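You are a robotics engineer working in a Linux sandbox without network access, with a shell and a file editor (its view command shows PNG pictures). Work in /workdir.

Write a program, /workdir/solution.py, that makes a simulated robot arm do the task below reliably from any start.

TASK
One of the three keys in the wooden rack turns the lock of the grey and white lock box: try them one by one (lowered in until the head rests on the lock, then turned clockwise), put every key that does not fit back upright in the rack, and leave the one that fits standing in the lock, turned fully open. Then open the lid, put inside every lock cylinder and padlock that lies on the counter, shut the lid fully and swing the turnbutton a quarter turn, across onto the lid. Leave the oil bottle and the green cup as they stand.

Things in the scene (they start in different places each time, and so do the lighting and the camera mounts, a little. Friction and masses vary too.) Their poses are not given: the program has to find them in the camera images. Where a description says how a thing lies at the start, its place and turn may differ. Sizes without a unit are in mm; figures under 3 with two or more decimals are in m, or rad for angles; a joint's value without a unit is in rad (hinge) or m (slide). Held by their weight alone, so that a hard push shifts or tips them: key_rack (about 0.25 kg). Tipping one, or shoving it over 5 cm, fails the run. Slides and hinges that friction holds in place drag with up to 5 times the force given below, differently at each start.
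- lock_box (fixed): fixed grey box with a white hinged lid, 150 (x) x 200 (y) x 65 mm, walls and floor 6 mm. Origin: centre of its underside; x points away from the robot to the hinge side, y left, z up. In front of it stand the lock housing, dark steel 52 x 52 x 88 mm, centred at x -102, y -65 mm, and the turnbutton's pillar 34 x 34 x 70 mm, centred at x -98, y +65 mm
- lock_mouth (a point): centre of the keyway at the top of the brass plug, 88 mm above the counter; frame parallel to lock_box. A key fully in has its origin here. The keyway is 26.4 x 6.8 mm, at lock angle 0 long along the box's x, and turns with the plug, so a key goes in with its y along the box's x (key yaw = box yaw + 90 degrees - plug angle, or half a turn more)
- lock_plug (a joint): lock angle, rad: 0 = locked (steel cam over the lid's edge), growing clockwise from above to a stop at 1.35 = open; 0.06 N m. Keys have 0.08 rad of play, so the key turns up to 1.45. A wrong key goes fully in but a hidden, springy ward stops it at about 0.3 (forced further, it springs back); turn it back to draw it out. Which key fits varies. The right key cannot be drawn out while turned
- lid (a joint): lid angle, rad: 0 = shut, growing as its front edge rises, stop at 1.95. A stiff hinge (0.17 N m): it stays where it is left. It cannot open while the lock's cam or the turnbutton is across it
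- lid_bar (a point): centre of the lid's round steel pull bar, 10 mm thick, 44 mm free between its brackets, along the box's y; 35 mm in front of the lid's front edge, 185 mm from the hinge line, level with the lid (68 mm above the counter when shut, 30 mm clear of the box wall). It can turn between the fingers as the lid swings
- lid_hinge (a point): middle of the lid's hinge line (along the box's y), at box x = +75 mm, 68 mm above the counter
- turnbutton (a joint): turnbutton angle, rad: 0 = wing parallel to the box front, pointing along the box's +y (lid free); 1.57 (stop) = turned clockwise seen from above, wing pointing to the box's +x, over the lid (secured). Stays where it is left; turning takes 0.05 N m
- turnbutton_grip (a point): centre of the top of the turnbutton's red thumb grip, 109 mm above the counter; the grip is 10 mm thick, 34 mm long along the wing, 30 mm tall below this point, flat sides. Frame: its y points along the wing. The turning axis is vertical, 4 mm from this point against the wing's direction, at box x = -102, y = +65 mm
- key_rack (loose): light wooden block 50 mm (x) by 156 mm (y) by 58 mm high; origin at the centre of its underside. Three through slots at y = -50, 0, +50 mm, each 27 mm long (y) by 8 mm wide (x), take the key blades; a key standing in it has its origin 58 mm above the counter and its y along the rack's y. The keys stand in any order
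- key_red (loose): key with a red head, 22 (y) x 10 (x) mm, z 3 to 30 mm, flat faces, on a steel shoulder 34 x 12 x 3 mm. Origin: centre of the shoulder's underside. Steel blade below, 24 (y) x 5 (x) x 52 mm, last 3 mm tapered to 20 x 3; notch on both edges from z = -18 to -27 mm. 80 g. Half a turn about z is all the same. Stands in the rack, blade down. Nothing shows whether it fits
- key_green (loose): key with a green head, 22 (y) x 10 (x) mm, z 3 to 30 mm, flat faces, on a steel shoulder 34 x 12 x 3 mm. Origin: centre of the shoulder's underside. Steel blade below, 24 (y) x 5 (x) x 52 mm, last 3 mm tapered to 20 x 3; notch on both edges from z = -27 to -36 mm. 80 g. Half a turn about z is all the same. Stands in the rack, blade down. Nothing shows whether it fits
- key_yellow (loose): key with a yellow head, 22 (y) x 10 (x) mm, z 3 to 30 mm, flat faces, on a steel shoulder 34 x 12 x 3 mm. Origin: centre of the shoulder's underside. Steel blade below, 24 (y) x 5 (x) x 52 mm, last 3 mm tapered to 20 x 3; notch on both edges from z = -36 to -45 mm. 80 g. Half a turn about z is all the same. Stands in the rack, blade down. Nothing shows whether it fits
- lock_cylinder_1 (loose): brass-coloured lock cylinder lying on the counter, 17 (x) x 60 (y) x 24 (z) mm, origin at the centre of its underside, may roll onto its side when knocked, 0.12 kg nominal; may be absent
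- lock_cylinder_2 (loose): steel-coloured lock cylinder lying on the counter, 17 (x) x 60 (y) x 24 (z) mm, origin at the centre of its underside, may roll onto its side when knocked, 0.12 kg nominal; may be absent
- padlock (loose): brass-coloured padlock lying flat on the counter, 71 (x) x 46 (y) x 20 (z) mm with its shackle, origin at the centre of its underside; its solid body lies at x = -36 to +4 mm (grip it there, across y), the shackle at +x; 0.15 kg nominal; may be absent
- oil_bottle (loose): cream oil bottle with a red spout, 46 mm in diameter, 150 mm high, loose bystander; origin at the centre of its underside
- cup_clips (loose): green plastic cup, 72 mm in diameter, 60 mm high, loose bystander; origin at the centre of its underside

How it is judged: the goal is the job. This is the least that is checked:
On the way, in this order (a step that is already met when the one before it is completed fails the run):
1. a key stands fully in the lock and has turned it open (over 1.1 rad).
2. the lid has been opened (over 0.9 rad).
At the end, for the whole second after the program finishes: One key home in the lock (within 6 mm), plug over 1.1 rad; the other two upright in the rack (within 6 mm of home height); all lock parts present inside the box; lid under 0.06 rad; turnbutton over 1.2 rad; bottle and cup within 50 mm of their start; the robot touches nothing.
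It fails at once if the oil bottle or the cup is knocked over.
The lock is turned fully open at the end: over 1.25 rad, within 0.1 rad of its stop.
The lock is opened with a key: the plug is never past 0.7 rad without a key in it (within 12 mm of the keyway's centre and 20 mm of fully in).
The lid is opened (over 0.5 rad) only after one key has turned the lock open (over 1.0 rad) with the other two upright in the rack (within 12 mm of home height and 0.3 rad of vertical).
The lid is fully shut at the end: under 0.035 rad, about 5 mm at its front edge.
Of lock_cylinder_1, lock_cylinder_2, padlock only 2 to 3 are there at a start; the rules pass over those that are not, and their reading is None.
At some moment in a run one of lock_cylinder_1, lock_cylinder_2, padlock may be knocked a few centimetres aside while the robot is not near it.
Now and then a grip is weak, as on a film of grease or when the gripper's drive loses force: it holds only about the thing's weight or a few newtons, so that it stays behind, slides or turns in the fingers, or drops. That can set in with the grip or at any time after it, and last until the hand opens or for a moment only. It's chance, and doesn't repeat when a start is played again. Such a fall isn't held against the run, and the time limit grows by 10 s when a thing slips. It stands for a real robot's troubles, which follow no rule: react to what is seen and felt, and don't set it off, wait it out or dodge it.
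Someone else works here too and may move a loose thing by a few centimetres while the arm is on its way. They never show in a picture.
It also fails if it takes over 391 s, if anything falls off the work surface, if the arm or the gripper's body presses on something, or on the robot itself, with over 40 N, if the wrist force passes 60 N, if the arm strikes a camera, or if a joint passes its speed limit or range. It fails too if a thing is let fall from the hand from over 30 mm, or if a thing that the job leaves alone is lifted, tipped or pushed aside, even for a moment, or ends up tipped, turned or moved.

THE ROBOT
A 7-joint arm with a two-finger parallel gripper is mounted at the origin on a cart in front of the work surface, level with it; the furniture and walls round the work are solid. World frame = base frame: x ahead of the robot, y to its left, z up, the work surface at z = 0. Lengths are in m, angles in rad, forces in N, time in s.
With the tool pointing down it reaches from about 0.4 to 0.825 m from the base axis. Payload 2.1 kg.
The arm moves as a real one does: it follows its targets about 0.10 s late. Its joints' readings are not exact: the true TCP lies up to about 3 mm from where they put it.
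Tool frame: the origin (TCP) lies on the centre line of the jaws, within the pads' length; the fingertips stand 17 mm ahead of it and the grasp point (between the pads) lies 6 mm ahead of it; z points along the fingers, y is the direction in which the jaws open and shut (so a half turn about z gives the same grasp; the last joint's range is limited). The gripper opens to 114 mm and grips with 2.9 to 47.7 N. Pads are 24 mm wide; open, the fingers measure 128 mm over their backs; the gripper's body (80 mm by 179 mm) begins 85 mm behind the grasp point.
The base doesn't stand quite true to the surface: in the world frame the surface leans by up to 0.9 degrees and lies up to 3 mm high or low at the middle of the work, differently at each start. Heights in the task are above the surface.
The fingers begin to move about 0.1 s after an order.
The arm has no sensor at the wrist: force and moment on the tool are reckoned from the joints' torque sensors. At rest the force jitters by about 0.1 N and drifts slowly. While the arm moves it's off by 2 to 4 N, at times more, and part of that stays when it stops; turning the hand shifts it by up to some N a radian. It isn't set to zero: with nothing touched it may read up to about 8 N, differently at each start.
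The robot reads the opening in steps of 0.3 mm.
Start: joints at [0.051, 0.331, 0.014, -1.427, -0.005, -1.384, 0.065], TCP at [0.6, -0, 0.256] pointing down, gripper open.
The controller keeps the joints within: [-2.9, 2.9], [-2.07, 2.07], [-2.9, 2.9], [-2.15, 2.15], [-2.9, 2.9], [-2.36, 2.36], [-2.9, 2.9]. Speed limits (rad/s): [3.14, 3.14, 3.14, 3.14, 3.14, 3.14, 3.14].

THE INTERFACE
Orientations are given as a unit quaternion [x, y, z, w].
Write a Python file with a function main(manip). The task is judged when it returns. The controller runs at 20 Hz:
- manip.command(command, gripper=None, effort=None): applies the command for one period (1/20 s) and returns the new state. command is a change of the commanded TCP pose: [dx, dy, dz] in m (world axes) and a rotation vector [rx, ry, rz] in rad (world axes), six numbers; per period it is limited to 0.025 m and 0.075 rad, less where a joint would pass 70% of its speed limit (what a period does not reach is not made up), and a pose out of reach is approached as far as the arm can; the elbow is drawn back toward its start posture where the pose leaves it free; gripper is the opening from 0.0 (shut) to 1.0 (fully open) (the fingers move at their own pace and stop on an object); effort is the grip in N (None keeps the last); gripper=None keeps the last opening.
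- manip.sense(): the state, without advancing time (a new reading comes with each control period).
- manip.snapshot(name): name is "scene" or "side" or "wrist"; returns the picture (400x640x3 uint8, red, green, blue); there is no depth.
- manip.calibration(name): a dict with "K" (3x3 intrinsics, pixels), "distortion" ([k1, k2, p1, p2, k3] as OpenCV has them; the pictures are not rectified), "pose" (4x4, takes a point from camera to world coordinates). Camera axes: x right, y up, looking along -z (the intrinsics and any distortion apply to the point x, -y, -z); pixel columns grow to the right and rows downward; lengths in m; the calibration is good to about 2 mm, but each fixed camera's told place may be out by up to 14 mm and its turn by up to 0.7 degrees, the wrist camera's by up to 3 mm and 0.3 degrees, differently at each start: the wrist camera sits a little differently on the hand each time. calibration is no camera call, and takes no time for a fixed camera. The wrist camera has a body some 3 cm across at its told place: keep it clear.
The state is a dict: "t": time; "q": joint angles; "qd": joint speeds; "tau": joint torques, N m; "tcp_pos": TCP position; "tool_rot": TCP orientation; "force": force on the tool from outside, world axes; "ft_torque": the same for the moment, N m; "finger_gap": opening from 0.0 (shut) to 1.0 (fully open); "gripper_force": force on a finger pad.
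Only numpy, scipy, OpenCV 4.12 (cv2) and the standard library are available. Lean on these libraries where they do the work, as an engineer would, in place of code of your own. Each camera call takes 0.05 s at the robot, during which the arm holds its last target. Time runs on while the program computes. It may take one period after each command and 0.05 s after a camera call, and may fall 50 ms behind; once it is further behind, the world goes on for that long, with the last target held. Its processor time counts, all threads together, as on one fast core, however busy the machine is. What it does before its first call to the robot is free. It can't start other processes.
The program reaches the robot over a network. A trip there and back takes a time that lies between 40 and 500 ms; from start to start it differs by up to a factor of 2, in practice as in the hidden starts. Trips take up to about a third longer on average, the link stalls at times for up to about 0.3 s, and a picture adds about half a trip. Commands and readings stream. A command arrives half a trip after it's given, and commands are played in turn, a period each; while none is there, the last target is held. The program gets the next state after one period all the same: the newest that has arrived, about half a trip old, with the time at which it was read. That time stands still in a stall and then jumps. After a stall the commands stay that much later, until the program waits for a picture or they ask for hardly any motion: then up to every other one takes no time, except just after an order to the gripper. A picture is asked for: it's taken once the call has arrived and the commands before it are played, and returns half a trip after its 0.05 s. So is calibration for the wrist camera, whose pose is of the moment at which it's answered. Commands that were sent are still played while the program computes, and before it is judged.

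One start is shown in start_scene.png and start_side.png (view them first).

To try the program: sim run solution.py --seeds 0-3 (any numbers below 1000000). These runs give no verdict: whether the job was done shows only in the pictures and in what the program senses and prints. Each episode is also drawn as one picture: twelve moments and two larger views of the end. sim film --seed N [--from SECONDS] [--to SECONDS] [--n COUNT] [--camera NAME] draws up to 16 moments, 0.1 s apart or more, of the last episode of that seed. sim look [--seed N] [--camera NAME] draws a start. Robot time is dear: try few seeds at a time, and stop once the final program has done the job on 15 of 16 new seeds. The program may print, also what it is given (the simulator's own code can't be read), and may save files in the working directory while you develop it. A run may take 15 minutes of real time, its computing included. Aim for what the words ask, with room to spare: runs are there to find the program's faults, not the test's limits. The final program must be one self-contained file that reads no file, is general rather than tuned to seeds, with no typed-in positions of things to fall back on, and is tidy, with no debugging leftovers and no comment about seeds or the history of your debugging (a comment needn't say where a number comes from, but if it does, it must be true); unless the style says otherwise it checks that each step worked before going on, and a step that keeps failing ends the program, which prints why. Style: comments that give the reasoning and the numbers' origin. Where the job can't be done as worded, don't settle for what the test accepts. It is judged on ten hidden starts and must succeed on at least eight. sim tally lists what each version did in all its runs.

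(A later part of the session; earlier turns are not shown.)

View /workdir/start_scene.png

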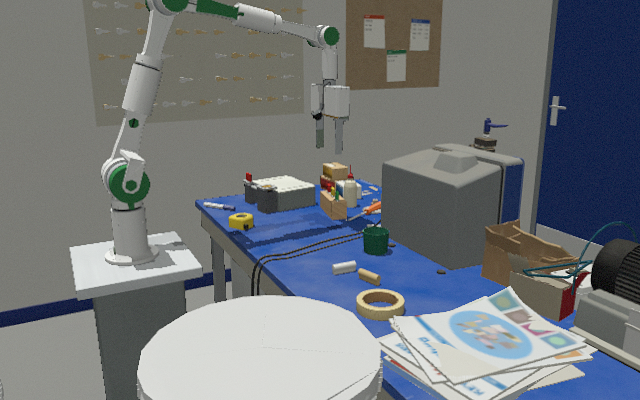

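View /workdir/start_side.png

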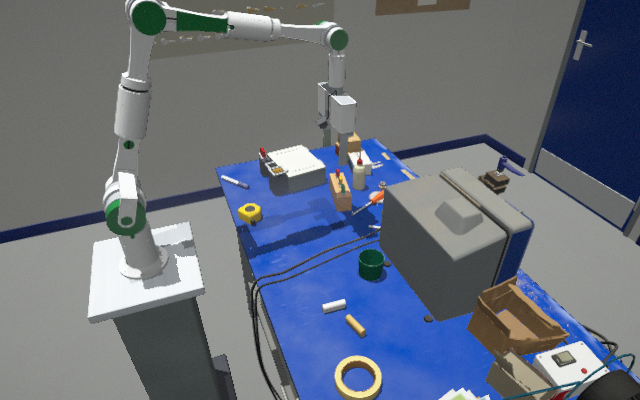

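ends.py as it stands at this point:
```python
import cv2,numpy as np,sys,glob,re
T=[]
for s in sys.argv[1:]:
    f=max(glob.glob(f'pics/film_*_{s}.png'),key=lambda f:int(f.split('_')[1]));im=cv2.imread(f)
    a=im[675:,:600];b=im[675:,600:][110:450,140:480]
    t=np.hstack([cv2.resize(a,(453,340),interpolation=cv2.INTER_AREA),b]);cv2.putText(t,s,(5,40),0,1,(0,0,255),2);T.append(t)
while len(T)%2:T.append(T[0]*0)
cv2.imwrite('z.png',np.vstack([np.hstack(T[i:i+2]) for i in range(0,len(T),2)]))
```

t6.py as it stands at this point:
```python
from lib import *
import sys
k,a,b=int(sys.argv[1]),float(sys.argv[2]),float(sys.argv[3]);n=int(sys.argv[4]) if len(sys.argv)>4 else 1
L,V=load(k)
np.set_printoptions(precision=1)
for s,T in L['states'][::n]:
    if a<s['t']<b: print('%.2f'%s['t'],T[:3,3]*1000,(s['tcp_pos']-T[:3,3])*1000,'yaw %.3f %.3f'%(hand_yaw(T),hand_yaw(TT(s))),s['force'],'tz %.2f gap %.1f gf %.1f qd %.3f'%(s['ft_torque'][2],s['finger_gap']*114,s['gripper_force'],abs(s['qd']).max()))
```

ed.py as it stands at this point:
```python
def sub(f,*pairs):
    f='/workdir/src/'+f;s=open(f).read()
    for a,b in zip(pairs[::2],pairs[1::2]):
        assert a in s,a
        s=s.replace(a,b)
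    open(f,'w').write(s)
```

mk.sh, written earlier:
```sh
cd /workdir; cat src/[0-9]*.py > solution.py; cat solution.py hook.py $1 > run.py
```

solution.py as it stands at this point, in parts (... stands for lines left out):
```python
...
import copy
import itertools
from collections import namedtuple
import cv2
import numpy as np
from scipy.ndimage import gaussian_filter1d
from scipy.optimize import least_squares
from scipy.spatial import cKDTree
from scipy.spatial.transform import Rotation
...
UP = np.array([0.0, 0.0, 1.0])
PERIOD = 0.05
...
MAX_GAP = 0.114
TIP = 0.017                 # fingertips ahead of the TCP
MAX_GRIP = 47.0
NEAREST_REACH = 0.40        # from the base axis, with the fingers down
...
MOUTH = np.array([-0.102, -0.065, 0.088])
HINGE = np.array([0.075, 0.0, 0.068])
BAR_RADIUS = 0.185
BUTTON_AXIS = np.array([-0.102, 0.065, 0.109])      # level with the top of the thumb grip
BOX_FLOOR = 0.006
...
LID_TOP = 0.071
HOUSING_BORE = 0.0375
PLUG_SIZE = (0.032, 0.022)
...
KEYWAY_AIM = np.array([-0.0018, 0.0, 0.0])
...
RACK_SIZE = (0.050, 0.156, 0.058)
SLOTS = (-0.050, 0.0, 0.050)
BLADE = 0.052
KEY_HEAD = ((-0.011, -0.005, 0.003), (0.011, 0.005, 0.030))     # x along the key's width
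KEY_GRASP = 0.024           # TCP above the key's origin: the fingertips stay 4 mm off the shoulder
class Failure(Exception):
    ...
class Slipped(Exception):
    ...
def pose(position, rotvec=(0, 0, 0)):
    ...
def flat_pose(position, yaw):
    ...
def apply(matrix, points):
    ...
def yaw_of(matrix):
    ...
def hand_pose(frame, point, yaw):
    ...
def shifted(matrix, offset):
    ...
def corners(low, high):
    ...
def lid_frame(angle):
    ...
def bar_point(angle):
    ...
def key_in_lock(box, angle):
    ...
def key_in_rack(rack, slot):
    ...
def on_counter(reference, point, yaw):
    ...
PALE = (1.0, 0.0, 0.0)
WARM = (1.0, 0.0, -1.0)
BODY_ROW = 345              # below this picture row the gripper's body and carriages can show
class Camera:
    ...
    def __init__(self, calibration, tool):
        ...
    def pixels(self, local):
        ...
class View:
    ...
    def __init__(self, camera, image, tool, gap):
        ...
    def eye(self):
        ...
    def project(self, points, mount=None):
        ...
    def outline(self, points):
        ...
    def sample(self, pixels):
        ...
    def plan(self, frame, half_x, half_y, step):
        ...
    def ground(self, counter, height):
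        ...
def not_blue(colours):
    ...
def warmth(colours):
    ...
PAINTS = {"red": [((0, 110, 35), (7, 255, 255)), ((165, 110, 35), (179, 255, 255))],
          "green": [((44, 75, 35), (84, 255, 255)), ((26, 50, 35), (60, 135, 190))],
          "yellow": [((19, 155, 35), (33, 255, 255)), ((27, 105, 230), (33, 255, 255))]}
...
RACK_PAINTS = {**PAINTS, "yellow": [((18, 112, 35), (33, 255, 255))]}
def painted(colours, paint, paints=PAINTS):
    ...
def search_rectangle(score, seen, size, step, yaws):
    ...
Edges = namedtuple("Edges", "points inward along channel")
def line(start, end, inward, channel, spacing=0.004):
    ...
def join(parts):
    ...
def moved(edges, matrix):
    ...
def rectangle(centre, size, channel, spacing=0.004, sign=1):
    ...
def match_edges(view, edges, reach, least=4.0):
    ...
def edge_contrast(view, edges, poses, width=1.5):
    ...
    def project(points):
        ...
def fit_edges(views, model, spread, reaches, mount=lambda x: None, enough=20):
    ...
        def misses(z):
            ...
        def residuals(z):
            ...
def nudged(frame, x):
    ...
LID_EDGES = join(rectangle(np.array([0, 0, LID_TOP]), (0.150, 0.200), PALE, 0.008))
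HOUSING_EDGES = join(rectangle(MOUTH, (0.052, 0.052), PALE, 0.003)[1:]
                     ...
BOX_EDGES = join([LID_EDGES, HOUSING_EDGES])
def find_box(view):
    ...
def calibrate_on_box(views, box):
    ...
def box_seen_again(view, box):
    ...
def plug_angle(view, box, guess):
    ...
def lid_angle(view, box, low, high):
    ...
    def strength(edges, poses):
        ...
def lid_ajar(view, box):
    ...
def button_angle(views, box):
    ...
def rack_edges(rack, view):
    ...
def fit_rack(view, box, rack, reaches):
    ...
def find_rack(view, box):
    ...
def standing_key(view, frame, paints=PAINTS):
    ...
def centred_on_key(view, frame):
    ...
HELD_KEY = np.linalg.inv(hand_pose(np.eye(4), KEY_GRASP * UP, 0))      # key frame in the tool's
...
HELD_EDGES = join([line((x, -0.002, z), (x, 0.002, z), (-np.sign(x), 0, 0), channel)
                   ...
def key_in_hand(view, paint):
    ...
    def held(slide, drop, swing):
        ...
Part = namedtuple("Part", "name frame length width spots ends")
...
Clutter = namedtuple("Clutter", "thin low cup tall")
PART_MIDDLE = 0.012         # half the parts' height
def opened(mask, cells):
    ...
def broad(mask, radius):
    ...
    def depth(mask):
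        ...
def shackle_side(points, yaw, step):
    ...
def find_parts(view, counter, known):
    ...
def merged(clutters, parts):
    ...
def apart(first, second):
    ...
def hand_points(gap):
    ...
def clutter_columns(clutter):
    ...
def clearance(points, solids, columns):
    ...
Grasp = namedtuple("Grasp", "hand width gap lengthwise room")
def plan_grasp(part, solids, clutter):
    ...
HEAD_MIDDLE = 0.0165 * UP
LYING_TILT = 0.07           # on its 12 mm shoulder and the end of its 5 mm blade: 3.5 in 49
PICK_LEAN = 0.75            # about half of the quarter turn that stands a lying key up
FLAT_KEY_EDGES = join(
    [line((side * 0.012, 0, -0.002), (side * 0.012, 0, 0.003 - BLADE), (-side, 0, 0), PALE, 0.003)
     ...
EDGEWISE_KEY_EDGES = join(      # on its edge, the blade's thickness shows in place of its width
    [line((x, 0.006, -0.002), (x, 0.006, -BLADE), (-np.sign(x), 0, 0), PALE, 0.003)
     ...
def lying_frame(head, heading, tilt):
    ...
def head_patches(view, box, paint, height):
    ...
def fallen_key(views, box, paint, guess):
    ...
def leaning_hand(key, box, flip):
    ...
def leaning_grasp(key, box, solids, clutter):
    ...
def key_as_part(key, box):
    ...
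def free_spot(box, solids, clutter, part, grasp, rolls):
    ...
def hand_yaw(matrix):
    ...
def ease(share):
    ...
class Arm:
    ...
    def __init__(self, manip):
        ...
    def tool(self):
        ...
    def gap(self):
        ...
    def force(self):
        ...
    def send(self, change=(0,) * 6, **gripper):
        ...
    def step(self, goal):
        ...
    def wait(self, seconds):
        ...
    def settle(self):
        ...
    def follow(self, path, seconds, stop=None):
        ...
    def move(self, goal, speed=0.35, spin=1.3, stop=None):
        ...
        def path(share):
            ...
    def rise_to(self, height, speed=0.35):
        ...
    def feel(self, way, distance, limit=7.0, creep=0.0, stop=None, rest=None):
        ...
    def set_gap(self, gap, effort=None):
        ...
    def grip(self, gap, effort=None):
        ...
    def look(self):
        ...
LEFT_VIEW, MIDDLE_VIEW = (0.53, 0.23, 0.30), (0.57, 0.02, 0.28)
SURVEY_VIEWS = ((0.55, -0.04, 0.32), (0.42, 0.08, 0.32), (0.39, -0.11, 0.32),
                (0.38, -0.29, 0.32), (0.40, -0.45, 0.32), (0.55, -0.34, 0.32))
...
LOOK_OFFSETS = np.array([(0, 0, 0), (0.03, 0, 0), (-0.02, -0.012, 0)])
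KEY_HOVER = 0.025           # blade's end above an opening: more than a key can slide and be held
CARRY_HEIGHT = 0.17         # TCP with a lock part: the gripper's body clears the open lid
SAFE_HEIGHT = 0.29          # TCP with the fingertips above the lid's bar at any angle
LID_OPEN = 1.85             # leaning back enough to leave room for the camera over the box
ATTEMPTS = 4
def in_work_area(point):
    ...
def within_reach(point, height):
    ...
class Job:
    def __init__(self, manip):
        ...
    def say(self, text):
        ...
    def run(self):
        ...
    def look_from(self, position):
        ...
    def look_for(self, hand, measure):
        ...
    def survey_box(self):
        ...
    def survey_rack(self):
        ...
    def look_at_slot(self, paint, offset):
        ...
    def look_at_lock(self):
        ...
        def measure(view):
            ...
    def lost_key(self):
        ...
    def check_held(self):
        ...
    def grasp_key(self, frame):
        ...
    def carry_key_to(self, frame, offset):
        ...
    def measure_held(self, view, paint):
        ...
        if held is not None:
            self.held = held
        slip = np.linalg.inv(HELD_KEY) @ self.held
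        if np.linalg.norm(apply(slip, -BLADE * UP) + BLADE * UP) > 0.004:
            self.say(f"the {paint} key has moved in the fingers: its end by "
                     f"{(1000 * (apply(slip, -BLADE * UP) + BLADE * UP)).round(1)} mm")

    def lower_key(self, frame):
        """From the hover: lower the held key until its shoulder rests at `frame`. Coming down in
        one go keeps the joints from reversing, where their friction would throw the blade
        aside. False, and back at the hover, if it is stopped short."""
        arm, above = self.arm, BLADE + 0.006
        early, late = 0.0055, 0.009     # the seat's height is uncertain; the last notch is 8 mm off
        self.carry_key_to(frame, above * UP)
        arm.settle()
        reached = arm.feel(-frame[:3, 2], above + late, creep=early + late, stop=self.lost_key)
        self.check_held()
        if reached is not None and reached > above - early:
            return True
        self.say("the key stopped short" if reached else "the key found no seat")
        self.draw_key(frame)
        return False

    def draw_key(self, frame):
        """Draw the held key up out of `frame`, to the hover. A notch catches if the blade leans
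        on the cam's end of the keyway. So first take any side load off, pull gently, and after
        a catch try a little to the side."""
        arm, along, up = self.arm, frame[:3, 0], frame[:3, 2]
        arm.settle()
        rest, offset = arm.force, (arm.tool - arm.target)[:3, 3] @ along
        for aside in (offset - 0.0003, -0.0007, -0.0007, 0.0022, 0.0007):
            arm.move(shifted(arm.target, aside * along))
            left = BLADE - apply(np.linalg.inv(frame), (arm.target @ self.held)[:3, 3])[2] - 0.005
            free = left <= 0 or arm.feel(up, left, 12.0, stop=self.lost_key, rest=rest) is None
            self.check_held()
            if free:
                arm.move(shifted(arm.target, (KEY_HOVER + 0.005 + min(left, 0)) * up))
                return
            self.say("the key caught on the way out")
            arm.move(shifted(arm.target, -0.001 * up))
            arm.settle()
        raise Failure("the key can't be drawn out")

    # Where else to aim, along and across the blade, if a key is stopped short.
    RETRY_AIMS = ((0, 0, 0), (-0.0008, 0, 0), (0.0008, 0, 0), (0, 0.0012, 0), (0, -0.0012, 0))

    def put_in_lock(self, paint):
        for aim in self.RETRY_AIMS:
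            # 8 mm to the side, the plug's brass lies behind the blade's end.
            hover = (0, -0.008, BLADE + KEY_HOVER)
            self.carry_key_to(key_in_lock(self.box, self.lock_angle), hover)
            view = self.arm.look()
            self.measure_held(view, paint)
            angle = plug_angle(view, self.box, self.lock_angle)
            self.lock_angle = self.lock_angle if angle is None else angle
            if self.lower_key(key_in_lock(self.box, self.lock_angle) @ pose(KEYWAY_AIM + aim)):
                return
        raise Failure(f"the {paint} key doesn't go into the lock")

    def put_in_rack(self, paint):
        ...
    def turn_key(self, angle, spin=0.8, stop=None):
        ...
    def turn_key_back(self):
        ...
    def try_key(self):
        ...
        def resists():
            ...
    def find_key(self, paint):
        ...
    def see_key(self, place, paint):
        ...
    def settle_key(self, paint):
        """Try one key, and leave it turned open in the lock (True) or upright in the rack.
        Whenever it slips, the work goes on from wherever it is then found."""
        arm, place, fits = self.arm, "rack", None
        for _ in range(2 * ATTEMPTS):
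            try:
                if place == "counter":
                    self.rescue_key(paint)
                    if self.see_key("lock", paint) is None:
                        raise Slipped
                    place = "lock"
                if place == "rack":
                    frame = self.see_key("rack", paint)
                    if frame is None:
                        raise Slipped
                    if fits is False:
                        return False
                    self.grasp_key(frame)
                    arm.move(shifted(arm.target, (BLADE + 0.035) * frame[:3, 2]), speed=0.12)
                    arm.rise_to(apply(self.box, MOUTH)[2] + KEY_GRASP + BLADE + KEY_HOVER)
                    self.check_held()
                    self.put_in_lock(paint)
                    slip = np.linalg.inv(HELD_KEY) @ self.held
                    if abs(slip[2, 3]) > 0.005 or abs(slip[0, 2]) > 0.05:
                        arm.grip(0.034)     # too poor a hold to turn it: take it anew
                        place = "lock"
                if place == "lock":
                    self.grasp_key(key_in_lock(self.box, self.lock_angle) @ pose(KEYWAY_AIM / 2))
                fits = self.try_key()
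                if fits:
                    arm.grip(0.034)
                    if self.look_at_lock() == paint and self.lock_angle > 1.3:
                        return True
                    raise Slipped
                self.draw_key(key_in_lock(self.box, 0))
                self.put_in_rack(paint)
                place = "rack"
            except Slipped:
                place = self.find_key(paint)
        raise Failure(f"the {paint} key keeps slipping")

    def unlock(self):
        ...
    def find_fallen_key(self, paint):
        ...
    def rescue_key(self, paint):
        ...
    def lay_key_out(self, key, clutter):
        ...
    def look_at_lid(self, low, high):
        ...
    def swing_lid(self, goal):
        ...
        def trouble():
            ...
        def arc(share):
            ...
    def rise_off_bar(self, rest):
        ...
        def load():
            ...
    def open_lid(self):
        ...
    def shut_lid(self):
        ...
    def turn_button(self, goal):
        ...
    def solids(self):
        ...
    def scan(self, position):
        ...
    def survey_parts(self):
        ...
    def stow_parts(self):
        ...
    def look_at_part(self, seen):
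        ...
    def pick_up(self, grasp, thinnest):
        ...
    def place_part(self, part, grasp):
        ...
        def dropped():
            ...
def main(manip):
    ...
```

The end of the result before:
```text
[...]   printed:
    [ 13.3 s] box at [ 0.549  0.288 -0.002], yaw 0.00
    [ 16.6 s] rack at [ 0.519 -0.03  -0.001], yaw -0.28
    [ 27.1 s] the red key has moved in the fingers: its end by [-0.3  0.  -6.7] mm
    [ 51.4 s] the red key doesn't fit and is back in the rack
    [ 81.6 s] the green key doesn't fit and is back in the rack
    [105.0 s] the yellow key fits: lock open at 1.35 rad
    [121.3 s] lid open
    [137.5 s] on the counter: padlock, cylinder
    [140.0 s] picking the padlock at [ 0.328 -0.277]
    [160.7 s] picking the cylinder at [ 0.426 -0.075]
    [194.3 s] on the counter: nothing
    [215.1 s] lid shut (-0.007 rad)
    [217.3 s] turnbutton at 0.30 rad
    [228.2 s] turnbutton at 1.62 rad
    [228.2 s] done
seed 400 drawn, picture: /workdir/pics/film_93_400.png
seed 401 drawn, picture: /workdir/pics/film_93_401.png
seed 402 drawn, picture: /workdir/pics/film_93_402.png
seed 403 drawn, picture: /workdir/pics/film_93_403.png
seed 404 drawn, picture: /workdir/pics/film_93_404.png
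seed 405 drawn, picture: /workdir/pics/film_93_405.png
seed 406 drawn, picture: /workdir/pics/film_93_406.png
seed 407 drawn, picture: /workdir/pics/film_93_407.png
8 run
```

```bash
cd /workdir && sim film --seed 401 --from 66 --to 84 --n 16 --camera wrist; python3 ends.py 400 402 403 404 405 406 407; python3 t6.py 44 39 41.3 4;  python3 t6.py 40 34 35.5 4
```

View /workdir/pics/part_10_401.png

View /workdir/z.png

```text
picture: /workdir/pics/part_10_401.png
39.12 [473.1 210.6 118.4] [ 0.1 -0.   4.6] yaw -0.044 -0.044 [ 1.  -0.6  2. ] tz 0.16 gap 10.1 gf 27.0 qd 0.051
39.31 [473.1 210.6 116.6] [ 0.  -0.1  3.1] yaw -0.044 -0.044 [0.3 1.3 1.9] tz -0.09 gap 10.1 gf 27.0 qd 0.022
39.52 [473.1 210.6 114.7] [0.1 0.  3.1] yaw -0.044 -0.044 [0.4 0.7 1.3] tz -0.01 gap 10.1 gf 27.0 qd 0.022
39.72 [473.  210.6 112.9] [0.  0.  3.1] yaw -0.044 -0.044 [-0.2  0.4  2.1] tz -0.07 gap 10.1 gf 27.0 qd 0.021
39.90 [473.  210.6 111. ] [-0.   0.   3.4] yaw -0.044 -0.044 [1.7 0.7 2.3] tz 0.13 gap 10.1 gf 27.0 qd 0.005
40.12 [473.  210.6 109.6] [0.2 0.  3.4] yaw -0.044 -0.044 [2.6 0.7 5.6] tz 0.21 gap 10.1 gf 27.0 qd 0.030
40.32 [473.  210.6 107.8] [0.2 0.  2.9] yaw -0.044 -0.044 [1.  0.9 5.8] tz 0.02 gap 10.1 gf 27.0 qd 0.026
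40.52 [473.  210.6 106.3] [0.2 0.  2.8] yaw -0.044 -0.044 [ 1.3 -0.8  7.8] tz 0.23 gap 10.1 gf 27.3 qd 0.006
40.72 [473.  210.6 107.7] [0.3 0.  1. ] yaw -0.044 -0.044 [ 1.6 -0.4 12.2] tz 0.26 gap 10.1 gf 27.3 qd 0.003
40.92 [473.  210.6 109. ] [ 0.3 -0.  -0.4] yaw -0.052 -0.044 [ 2.1 -0.4 12. ] tz 0.29 gap 10.1 gf 27.0 qd 0.003
41.12 [473.  210.7 109. ] [ 0.3 -0.1 -0.4] yaw -0.122 -0.050 [ 2.4 -0.1 11.4] tz 0.28 gap 10.1 gf 27.0 qd 0.190
34.11 [470.8 255.  110.9] [-0.  -0.   2.8] yaw -0.174 -0.174 [-0.6 -3.1  4.5] tz -0.34 gap 10.1 gf 18.3 qd 0.023
34.26 [470.8 255.  109.2] [ 0.1 -0.1  3. ] yaw -0.174 -0.174 [-1.9 -1.6  6.1] tz -0.07 gap 10.1 gf 18.3 qd 0.027
34.52 [470.8 255.  108.4] [ 0.2 -0.1  1.6] yaw -0.174 -0.174 [ 0.1 -1.5  4.9] tz -0.13 gap 10.1 gf 18.3 qd 0.004
34.61 [470.8 255.1 106.7] [ 0.2 -0.1  3.2] yaw -0.174 -0.174 [-0.1 -1.3  4.9] tz -0.10 gap 10.1 gf 18.3 qd 0.006
34.91 [470.8 255.1 105.7] [ 0.1 -0.1  2.6] yaw -0.174 -0.174 [ 1.  -2.   5.4] tz -0.29 gap 10.1 gf 18.5 qd 0.004
35.10 [470.8 255.1 105.7] [ 0.1 -0.1  2.2] yaw -0.174 -0.174 [ 0.4 -1.3 10.1] tz -0.17 gap 10.1 gf 18.5 qd 0.002
35.29 [470.8 255.  108.8] [ 0.1 -0.  -0.9] yaw -0.174 -0.174 [-0.1 -1.5 10.5] tz -0.17 gap 10.1 gf 18.3 qd 0.001
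```

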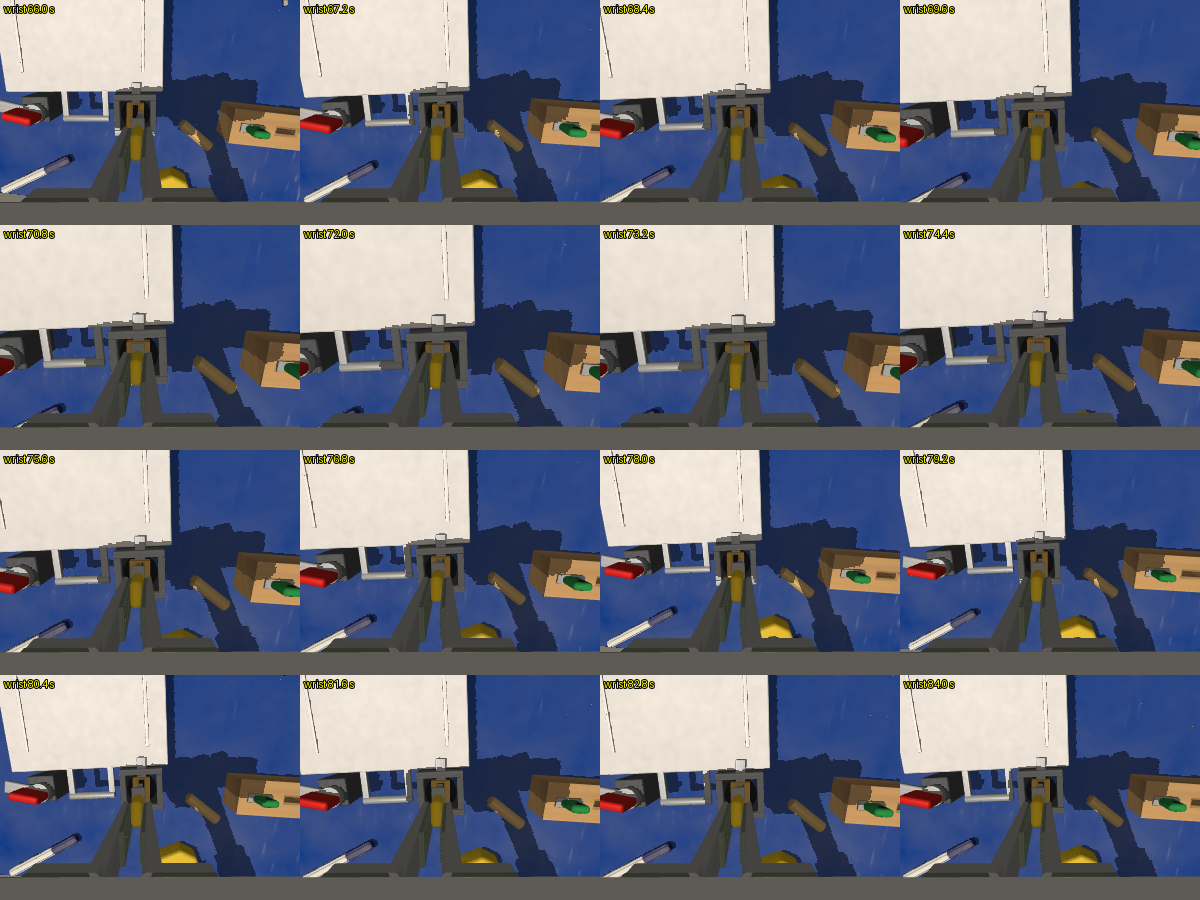

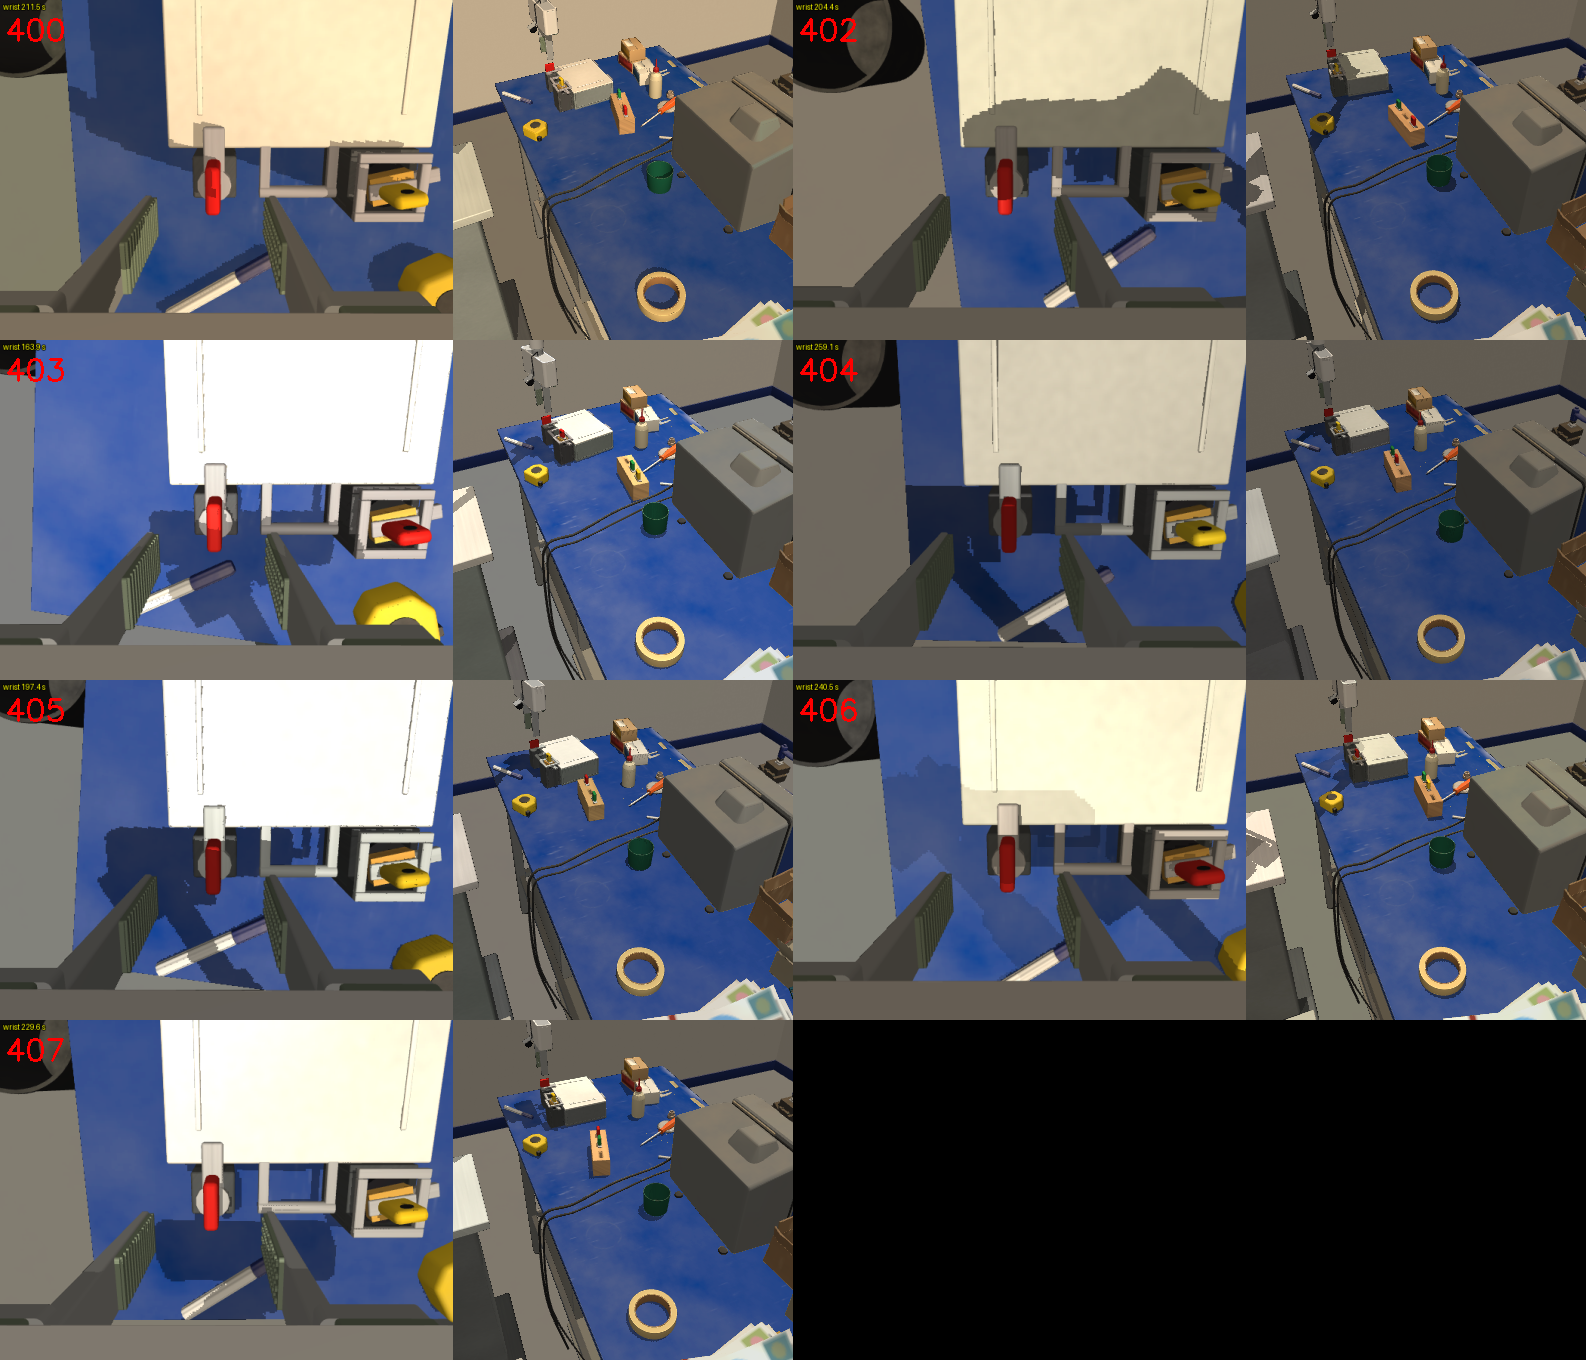

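```bash
cd /workdir && cat > e1.py <<'EOF'
from ed import sub
s=open('src/60_job.py').read()
old=s[s.index('    def lower_key(self'):s.index('    def draw_key(self')]
sub('60_job.py',old,'''    def poor_hold(self):
        slip = np.linalg.inv(HELD_KEY) @ self.held
        return abs(slip[2, 3]) > 0.005 or abs(slip[0, 2]) > 0.05

    def lower_key(self, frame, nudges=0):
        """From the hover: lower the held key until its shoulder rests at `frame`. Coming down in
        one go keeps the joints from reversing, where their friction would throw the blade
        aside. If the blade is in and lands on the cam, it is nudged away from that, up to
        `nudges` times. False, and back at the hover, if it stays stopped short."""
        arm, along, up = self.arm, frame[:3, 0], frame[:3, 2]
        early, late = 0.0055, 0.009     # the seat's height is uncertain; the last notch is 8 mm off

        def height():
            return apply(np.linalg.inv(frame), (arm.tool @ self.held)[:3, 3])[2]

        self.carry_key_to(frame, (BLADE + 0.006) * UP)
        arm.settle()
        rest = arm.force
        for nudge in range(nudges + 1):
            if nudge:
                arm.move(shifted(arm.target, 0.001 * up - 0.0008 * along))
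                arm.settle()
            reached = arm.feel(-up, height() + late, creep=early + late, stop=self.lost_key,
                               rest=rest)
            self.check_held()
            if reached is None:         # it is in, but gives way in the fingers
                raise Slipped
            if height() < early:
                return True
            self.say("the key stopped short")
            if height() > BLADE - 0.008:
                break
        self.draw_key(frame)
        return False

''',
'''    def put_in_lock(self, paint):
''','''    def put_in_lock(self, paint):
        """False, with the key still held, if it doesn't go in with this hold."""
''',
'''            if self.lower_key(key_in_lock(self.box, self.lock_angle) @ pose(KEYWAY_AIM + aim)):
                return
        raise Failure(f"the {paint} key doesn't go into the lock")
''','''            if self.lower_key(key_in_lock(self.box, self.lock_angle) @ pose(KEYWAY_AIM + aim), 2):
                return True
            if self.poor_hold():
                break
        return False
''',
'''                    self.put_in_lock(paint)
                    slip = np.linalg.inv(HELD_KEY) @ self.held
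                    if abs(slip[2, 3]) > 0.005 or abs(slip[0, 2]) > 0.05:
                        arm.grip(0.034)     # too poor a hold to turn it: take it anew
''','''                    if not self.put_in_lock(paint):
                        self.put_in_rack(paint)     # which has more play; take it anew there
                        continue
                    if self.poor_hold():
                        arm.grip(0.034)             # too poor to turn it: take it anew here
''','''key keeps slipping")''','''key keeps slipping or jamming")''')
EOF
python3 e1.py; cat > exp8.py <<'EOF'
# first key: aimed at the cam on purpose; second insertion: grip fades; then only the unlock
_lk=Job.lower_key;_N=[0]
def _l2(self,frame,nudges=0):
    if nudges:
        _N[0]+=1
        if _N[0]==1: frame=frame@pose((.0014,0,0));print('INJECT aim')
        if _N[0]==2: self.arm.send(effort=3.5);print('INJECT weak')
    return _lk(self,frame,nudges)
Job.lower_key=_l2
def _run(self):
    self.survey_box();self.survey_rack();self.unlock()
Job.run=_run
EOF
sh mk.sh exp8.py; awk 'length>100' solution.py; sim run run.py --seeds 401,404,406
```

```text
seed 401: ran (89.11 s, 0.36 s of it while the program computed)
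  peaks (forces smoothed over 0.04 s; joint_speed as a share of its limit): {'wrist_N': 26.75, 'joint_speed': 0.53}; upsets: ['lock_cylinder_1 was moved 19 mm at 4.7 s']
  printed:
    [ 12.8 s] box at [0.58  0.255 0.002], yaw 0.15
    [ 16.0 s] rack at [ 0.491 -0.038  0.   ], yaw 0.02
    INJECT aim
            feel lower_key 29.5 dist 66.7 18.3
    [ 29.5 s] the key stopped short
            feel lower_key 31.4 dist 50.2 1.9
    [ 31.4 s] the key stopped short
            feel lower_key 35.6 dist 48.8 40.4
            feel lower_key 51.6 dist 66.9 58.4
    [ 54.2 s] the green key doesn't fit and is back in the rack
    INJECT weak
            feel lower_key 70.0 dist 66.9 59.6
    [ 72.4 s] the yellow key has slipped
    [ 75.4 s] it stands in the lock
    [ 87.7 s] the yellow key fits: lock open at 1.36 rad
    log 61
seed 404: ran (130.61 s, 0.35 s of it while the program computed)
  peaks (forces smoothed over 0.04 s; joint_speed as a share of its limit): {'wrist_N': 27.47, 'joint_speed': 0.59}; upsets: ['lock_cylinder_1 knocked at 63.8 s']
  printed:
    [ 13.5 s] box at [ 0.551  0.315 -0.002], yaw 0.03
    [ 17.1 s] rack at [ 0.575  0.012 -0.001], yaw -0.13
    INJECT aim
            feel lower_key 32.4 dist 67.2 39.8
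    [ 32.4 s] the key stopped short
            feel lower_key 34.5 dist 28.5 1.4
    [ 34.5 s] the key stopped short
            feel lower_key 37.8 dist 29.4 20.2
            feel lower_key 54.8 dist 67.0 59.7
    [ 57.6 s] the green key doesn't fit and is back in the rack
    INJECT weak
            feel lower_key 74.1 dist 67.0 58.9
    [ 76.5 s] the red key has slipped
    [ 79.6 s] it stands in the lock
            feel lower_key 100.0 dist 66.8 57.2
    [102.9 s] the red key doesn't fit and is back in the rack
            feel lower_key 120.3 dist 67.3 58.8
    [129.1 s] the yellow key fits: lock open at 1.35 rad
    log 63
seed 406: ran (118.55 s, 0.35 s of it while the program computed)
  peaks (forces smoothed over 0.04 s; joint_speed as a share of its limit): {'wrist_N': 26.69, 'joint_speed': 0.56}; upsets: ['padlock knocked at 24.7 s']
  printed:
    [ 12.9 s] box at [0.574 0.296 0.002], yaw 0.00
    [ 17.1 s] rack at [ 0.651  0.011 -0.   ], yaw -0.11
    INJECT aim
            feel lower_key 30.0 dist 67.1 16.9
    [ 30.0 s] the key stopped short
            feel lower_key 31.8 dist 51.8 1.4
    [ 31.8 s] the key stopped short
            feel lower_key 35.5 dist 51.0 40.4
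    [ 45.7 s] the green key has moved in the fingers: its end by [ 0.3  0.  -4.5] mm
            feel lower_key 50.6 dist 67.1 59.9
    [ 52.9 s] the green key doesn't fit and is back in the rack
    INJECT weak
            feel lower_key 68.3 dist 67.0 62.3
    [ 70.6 s] the yellow key has slipped
    [ 73.4 s] it stands in the lock
            feel lower_key 91.6 dist 67.0 56.9
    [ 94.1 s] the yellow key doesn't fit and is back in the rack
            feel lower_key 109.5 dist 67.0 60.6
    [117.1 s] the red key fits: lock open at 1.36 rad
    log 62
seed 401 drawn, picture: /workdir/pics/film_96_401.png
seed 404 drawn, picture: /workdir/pics/film_96_404.png
seed 406 drawn, picture: /workdir/pics/film_96_406.png
3 run
```

```bash
cd /workdir && sh mk.sh; md5sum solution.py; grep -c -i -E "inject|seed|pickle" solution.py; sim run solution.py --seeds 500-507
```

```text
4bddbed195969d0f1a5010679d6d1ac3  solution.py
0
seed 500: ran (232.69 s, 0.57 s of it while the program computed)
  peaks (forces smoothed over 0.04 s; joint_speed as a share of its limit): {'wrist_N': 22.48, 'joint_speed': 0.54}; upsets: ['lock_cylinder_2 was moved 22 mm at 157.6 s']
  printed:
    [ 12.4 s] box at [ 0.558  0.28  -0.007], yaw 0.06
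    [ 15.9 s] rack at [ 0.584  0.038 -0.003], yaw -0.24
    [ 48.6 s] the green key doesn't fit and is back in the rack
    [ 80.4 s] the red key doesn't fit and is back in the rack
    [103.3 s] the yellow key fits: lock open at 1.35 rad
    [119.8 s] lid open
    [136.1 s] on the counter: padlock, cylinder
    [140.0 s] picking the padlock at [0.435 0.045]
    [159.8 s] picking the cylinder at [ 0.499 -0.34 ]
    [194.7 s] on the counter: nothing
    [217.6 s] lid shut (-0.006 rad)
    [220.1 s] turnbutton at 0.09 rad
    [231.3 s] turnbutton at 1.59 rad
    [231.3 s] done
seed 501: ran (219.74 s, 0.3 s of it while the program computed)
  peaks (forces smoothed over 0.04 s; joint_speed as a share of its limit): {'wrist_N': 24.84, 'joint_speed': 0.51}; upsets: ['padlock knocked at 13.1 s']
  printed:
    [ 13.5 s] box at [ 0.547  0.304 -0.004], yaw 0.03
    [ 17.1 s] rack at [ 0.671  0.093 -0.002], yaw 0.11
    [ 55.0 s] the red key doesn't fit and is back in the rack
    [ 80.1 s] the green key fits: lock open at 1.36 rad
    [ 97.4 s] lid open
    [114.1 s] on the counter: cylinder, cylinder, padlock
    [116.6 s] picking the cylinder at [ 0.507 -0.351]
    [142.3 s] picking the cylinder at [ 0.349 -0.333]
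    [165.2 s] picking the padlock at [0.553 0.02 ]
    [204.3 s] lid shut (-0.006 rad)
    [206.8 s] turnbutton at 0.27 rad
    [218.3 s] turnbutton at 1.62 rad
    [218.3 s] done
seed 502: ran (215.89 s, 1.02 s of it while the program computed)
  peaks (forces smoothed over 0.04 s; joint_speed as a share of its limit): {'wrist_N': 23.29, 'joint_speed': 0.51}; upsets: ['lock_cylinder_1 was moved 20 mm at 4.9 s', 'lock_cylinder_1 knocked at 60.4 s']
  printed:
    [ 13.2 s] box at [ 0.56   0.247 -0.001], yaw -0.01
    [ 16.5 s] rack at [ 0.476 -0.005 -0.002], yaw 0.14
    [ 52.4 s] the yellow key doesn't fit and is back in the rack
    [ 70.8 s] the red key has slipped
    [ 73.7 s] it stands in the lock
    [ 85.5 s] the red key fits: lock open at 1.35 rad
    [102.2 s] lid open
    [119.1 s] on the counter: cylinder, cylinder
    [121.2 s] picking the cylinder at [ 0.445 -0.362]
    [144.2 s] picking the cylinder at [0.593 0.014]
    [177.7 s] on the counter: nothing
    [201.3 s] lid shut (-0.004 rad)
    [203.5 s] turnbutton at 0.42 rad
    [214.5 s] turnbutton at 1.59 rad
    [214.5 s] done
seed 503: ran (229.51 s, 0.47 s of it while the program computed)
  peaks (forces smoothed over 0.04 s; joint_speed as a share of its limit): {'wrist_N': 22.91, 'joint_speed': 0.62}; upsets: ['lock_cylinder_2 knocked at 53.8 s']
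  printed:
    [ 12.4 s] box at [ 0.538  0.311 -0.002], yaw 0.01
    [ 15.8 s] rack at [ 0.62   0.006 -0.001], yaw -0.11
    [ 47.6 s] the green key doesn't fit and is back in the rack
    [ 79.4 s] the yellow key doesn't fit and is back in the rack
    [101.8 s] the red key fits: lock open at 1.35 rad
    [118.0 s] lid open
    [133.6 s] on the counter: cylinder, cylinder
    [136.4 s] picking the cylinder at [ 0.342 -0.351]
    [159.9 s] picking the cylinder at [ 0.381 -0.31 ]
    [194.2 s] on the counter: nothing
    [215.8 s] lid shut (-0.008 rad)
    [217.9 s] turnbutton at 0.27 rad
    [228.1 s] turnbutton at 1.59 rad
    [228.1 s] done
seed 504: ran (225.32 s, 0.62 s of it while the program computed)
  peaks (forces smoothed over 0.04 s; joint_speed as a share of its limit): {'wrist_N': 29.18, 'joint_speed': 0.56}; upsets: ['lock_cylinder_1 knocked at 52.7 s']
  printed:
    [ 11.9 s] box at [0.52  0.227 0.001], yaw 0.09
    [ 15.3 s] rack at [ 0.608 -0.012  0.002], yaw -0.14
    [ 47.0 s] the yellow key doesn't fit and is back in the rack
    [ 79.0 s] the green key doesn't fit and is back in the rack
    [101.5 s] the red key fits: lock open at 1.35 rad
    [117.9 s] lid open
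    [133.7 s] on the counter: cylinder, cylinder
    [136.1 s] picking the cylinder at [ 0.42 -0.36]
    [156.6 s] picking the cylinder at [0.459 0.093]
    [188.8 s] on the counter: nothing
    [210.4 s] lid shut (-0.006 rad)
    [212.6 s] turnbutton at 0.06 rad
    [223.9 s] turnbutton at 1.62 rad
    [223.9 s] done
seed 505: ran (196.81 s, 0.47 s of it while the program computed)
  peaks (forces smoothed over 0.04 s; joint_speed as a share of its limit): {'wrist_N': 25.73, 'joint_speed': 0.53}; upsets: ['padlock knocked at 37.3 s']
  printed:
    [ 11.9 s] box at [ 0.543  0.277 -0.003], yaw 0.20
    [ 15.1 s] rack at [0.572 0.025 0.   ], yaw -0.07
    [ 46.9 s] the green key doesn't fit and is back in the rack
    [ 69.5 s] the yellow key fits: lock open at 1.35 rad
    [ 85.2 s] lid open
    [101.2 s] on the counter: cylinder, cylinder, padlock
    [103.7 s] picking the cylinder at [ 0.38  -0.417]
    [129.9 s] picking the cylinder at [ 0.407 -0.29 ]
    [148.7 s] picking the padlock at [0.432 0.112]
    [182.2 s] lid shut (-0.005 rad)
    [184.7 s] turnbutton at 0.24 rad
    [195.4 s] turnbutton at 1.56 rad
    [195.4 s] done
seed 506: ran (223.34 s, 0.59 s of it while the program computed)
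  peaks (forces smoothed over 0.04 s; joint_speed as a share of its limit): {'wrist_N': 23.7, 'joint_speed': 0.54}; upsets: ['lock_cylinder_1 was moved 34 mm at 17.3 s', 'padlock knocked at 34.0 s']
  printed:
    [ 13.1 s] box at [ 0.551  0.296 -0.001], yaw -0.07
    [ 16.5 s] rack at [0.618 0.073 0.001], yaw -0.22
    [ 47.6 s] the red key doesn't fit and is back in the rack
    [ 78.3 s] the green key doesn't fit and is back in the rack
    [100.7 s] the yellow key fits: lock open at 1.35 rad
    [116.7 s] lid open
    [132.3 s] on the counter: padlock, cylinder
    [134.3 s] picking the padlock at [ 0.418 -0.378]
    [155.5 s] picking the cylinder at [ 0.511 -0.055]
    [187.9 s] on the counter: nothing
    [209.4 s] lid shut (-0.007 rad)
    [212.0 s] turnbutton at 0.21 rad
    [222.0 s] turnbutton at 1.62 rad
    [222.0 s] done
seed 507: ran (178.42 s, 0.66 s of it while the program computed)
  peaks (forces smoothed over 0.04 s; joint_speed as a share of its limit): {'wrist_N': 22.31, 'joint_speed': 0.53}; upsets: ['padlock knocked at 14.9 s']
  printed:
    [ 14.0 s] box at [ 0.576  0.294 -0.003], yaw 0.01
    [ 17.4 s] rack at [ 0.612 -0.019 -0.002], yaw 0.11
    [ 42.2 s] the green key fits: lock open at 1.35 rad
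    [ 59.3 s] lid open
    [ 76.2 s] on the counter: cylinder, padlock
    [ 79.4 s] picking the cylinder at [ 0.36  -0.336]
    [103.5 s] picking the padlock at [ 0.434 -0.017]
    [139.3 s] on the counter: nothing
    [162.7 s] lid shut (-0.007 rad)
    [165.0 s] turnbutton at 0.09 rad
    [177.0 s] turnbutton at 1.62 rad
    [177.0 s] done
seed 500 drawn, picture: /workdir/pics/film_104_500.png
seed 501 drawn, picture: /workdir/pics/film_104_501.png
seed 502 drawn, picture: /workdir/pics/film_104_502.png
seed 503 drawn, picture: /workdir/pics/film_104_503.png
seed 504 drawn, picture: /workdir/pics/film_104_504.png
seed 505 drawn, picture: /workdir/pics/film_104_505.png
seed 506 drawn, picture: /workdir/pics/film_104_506.png
seed 507 drawn, picture: /workdir/pics/film_104_507.png
8 run
```

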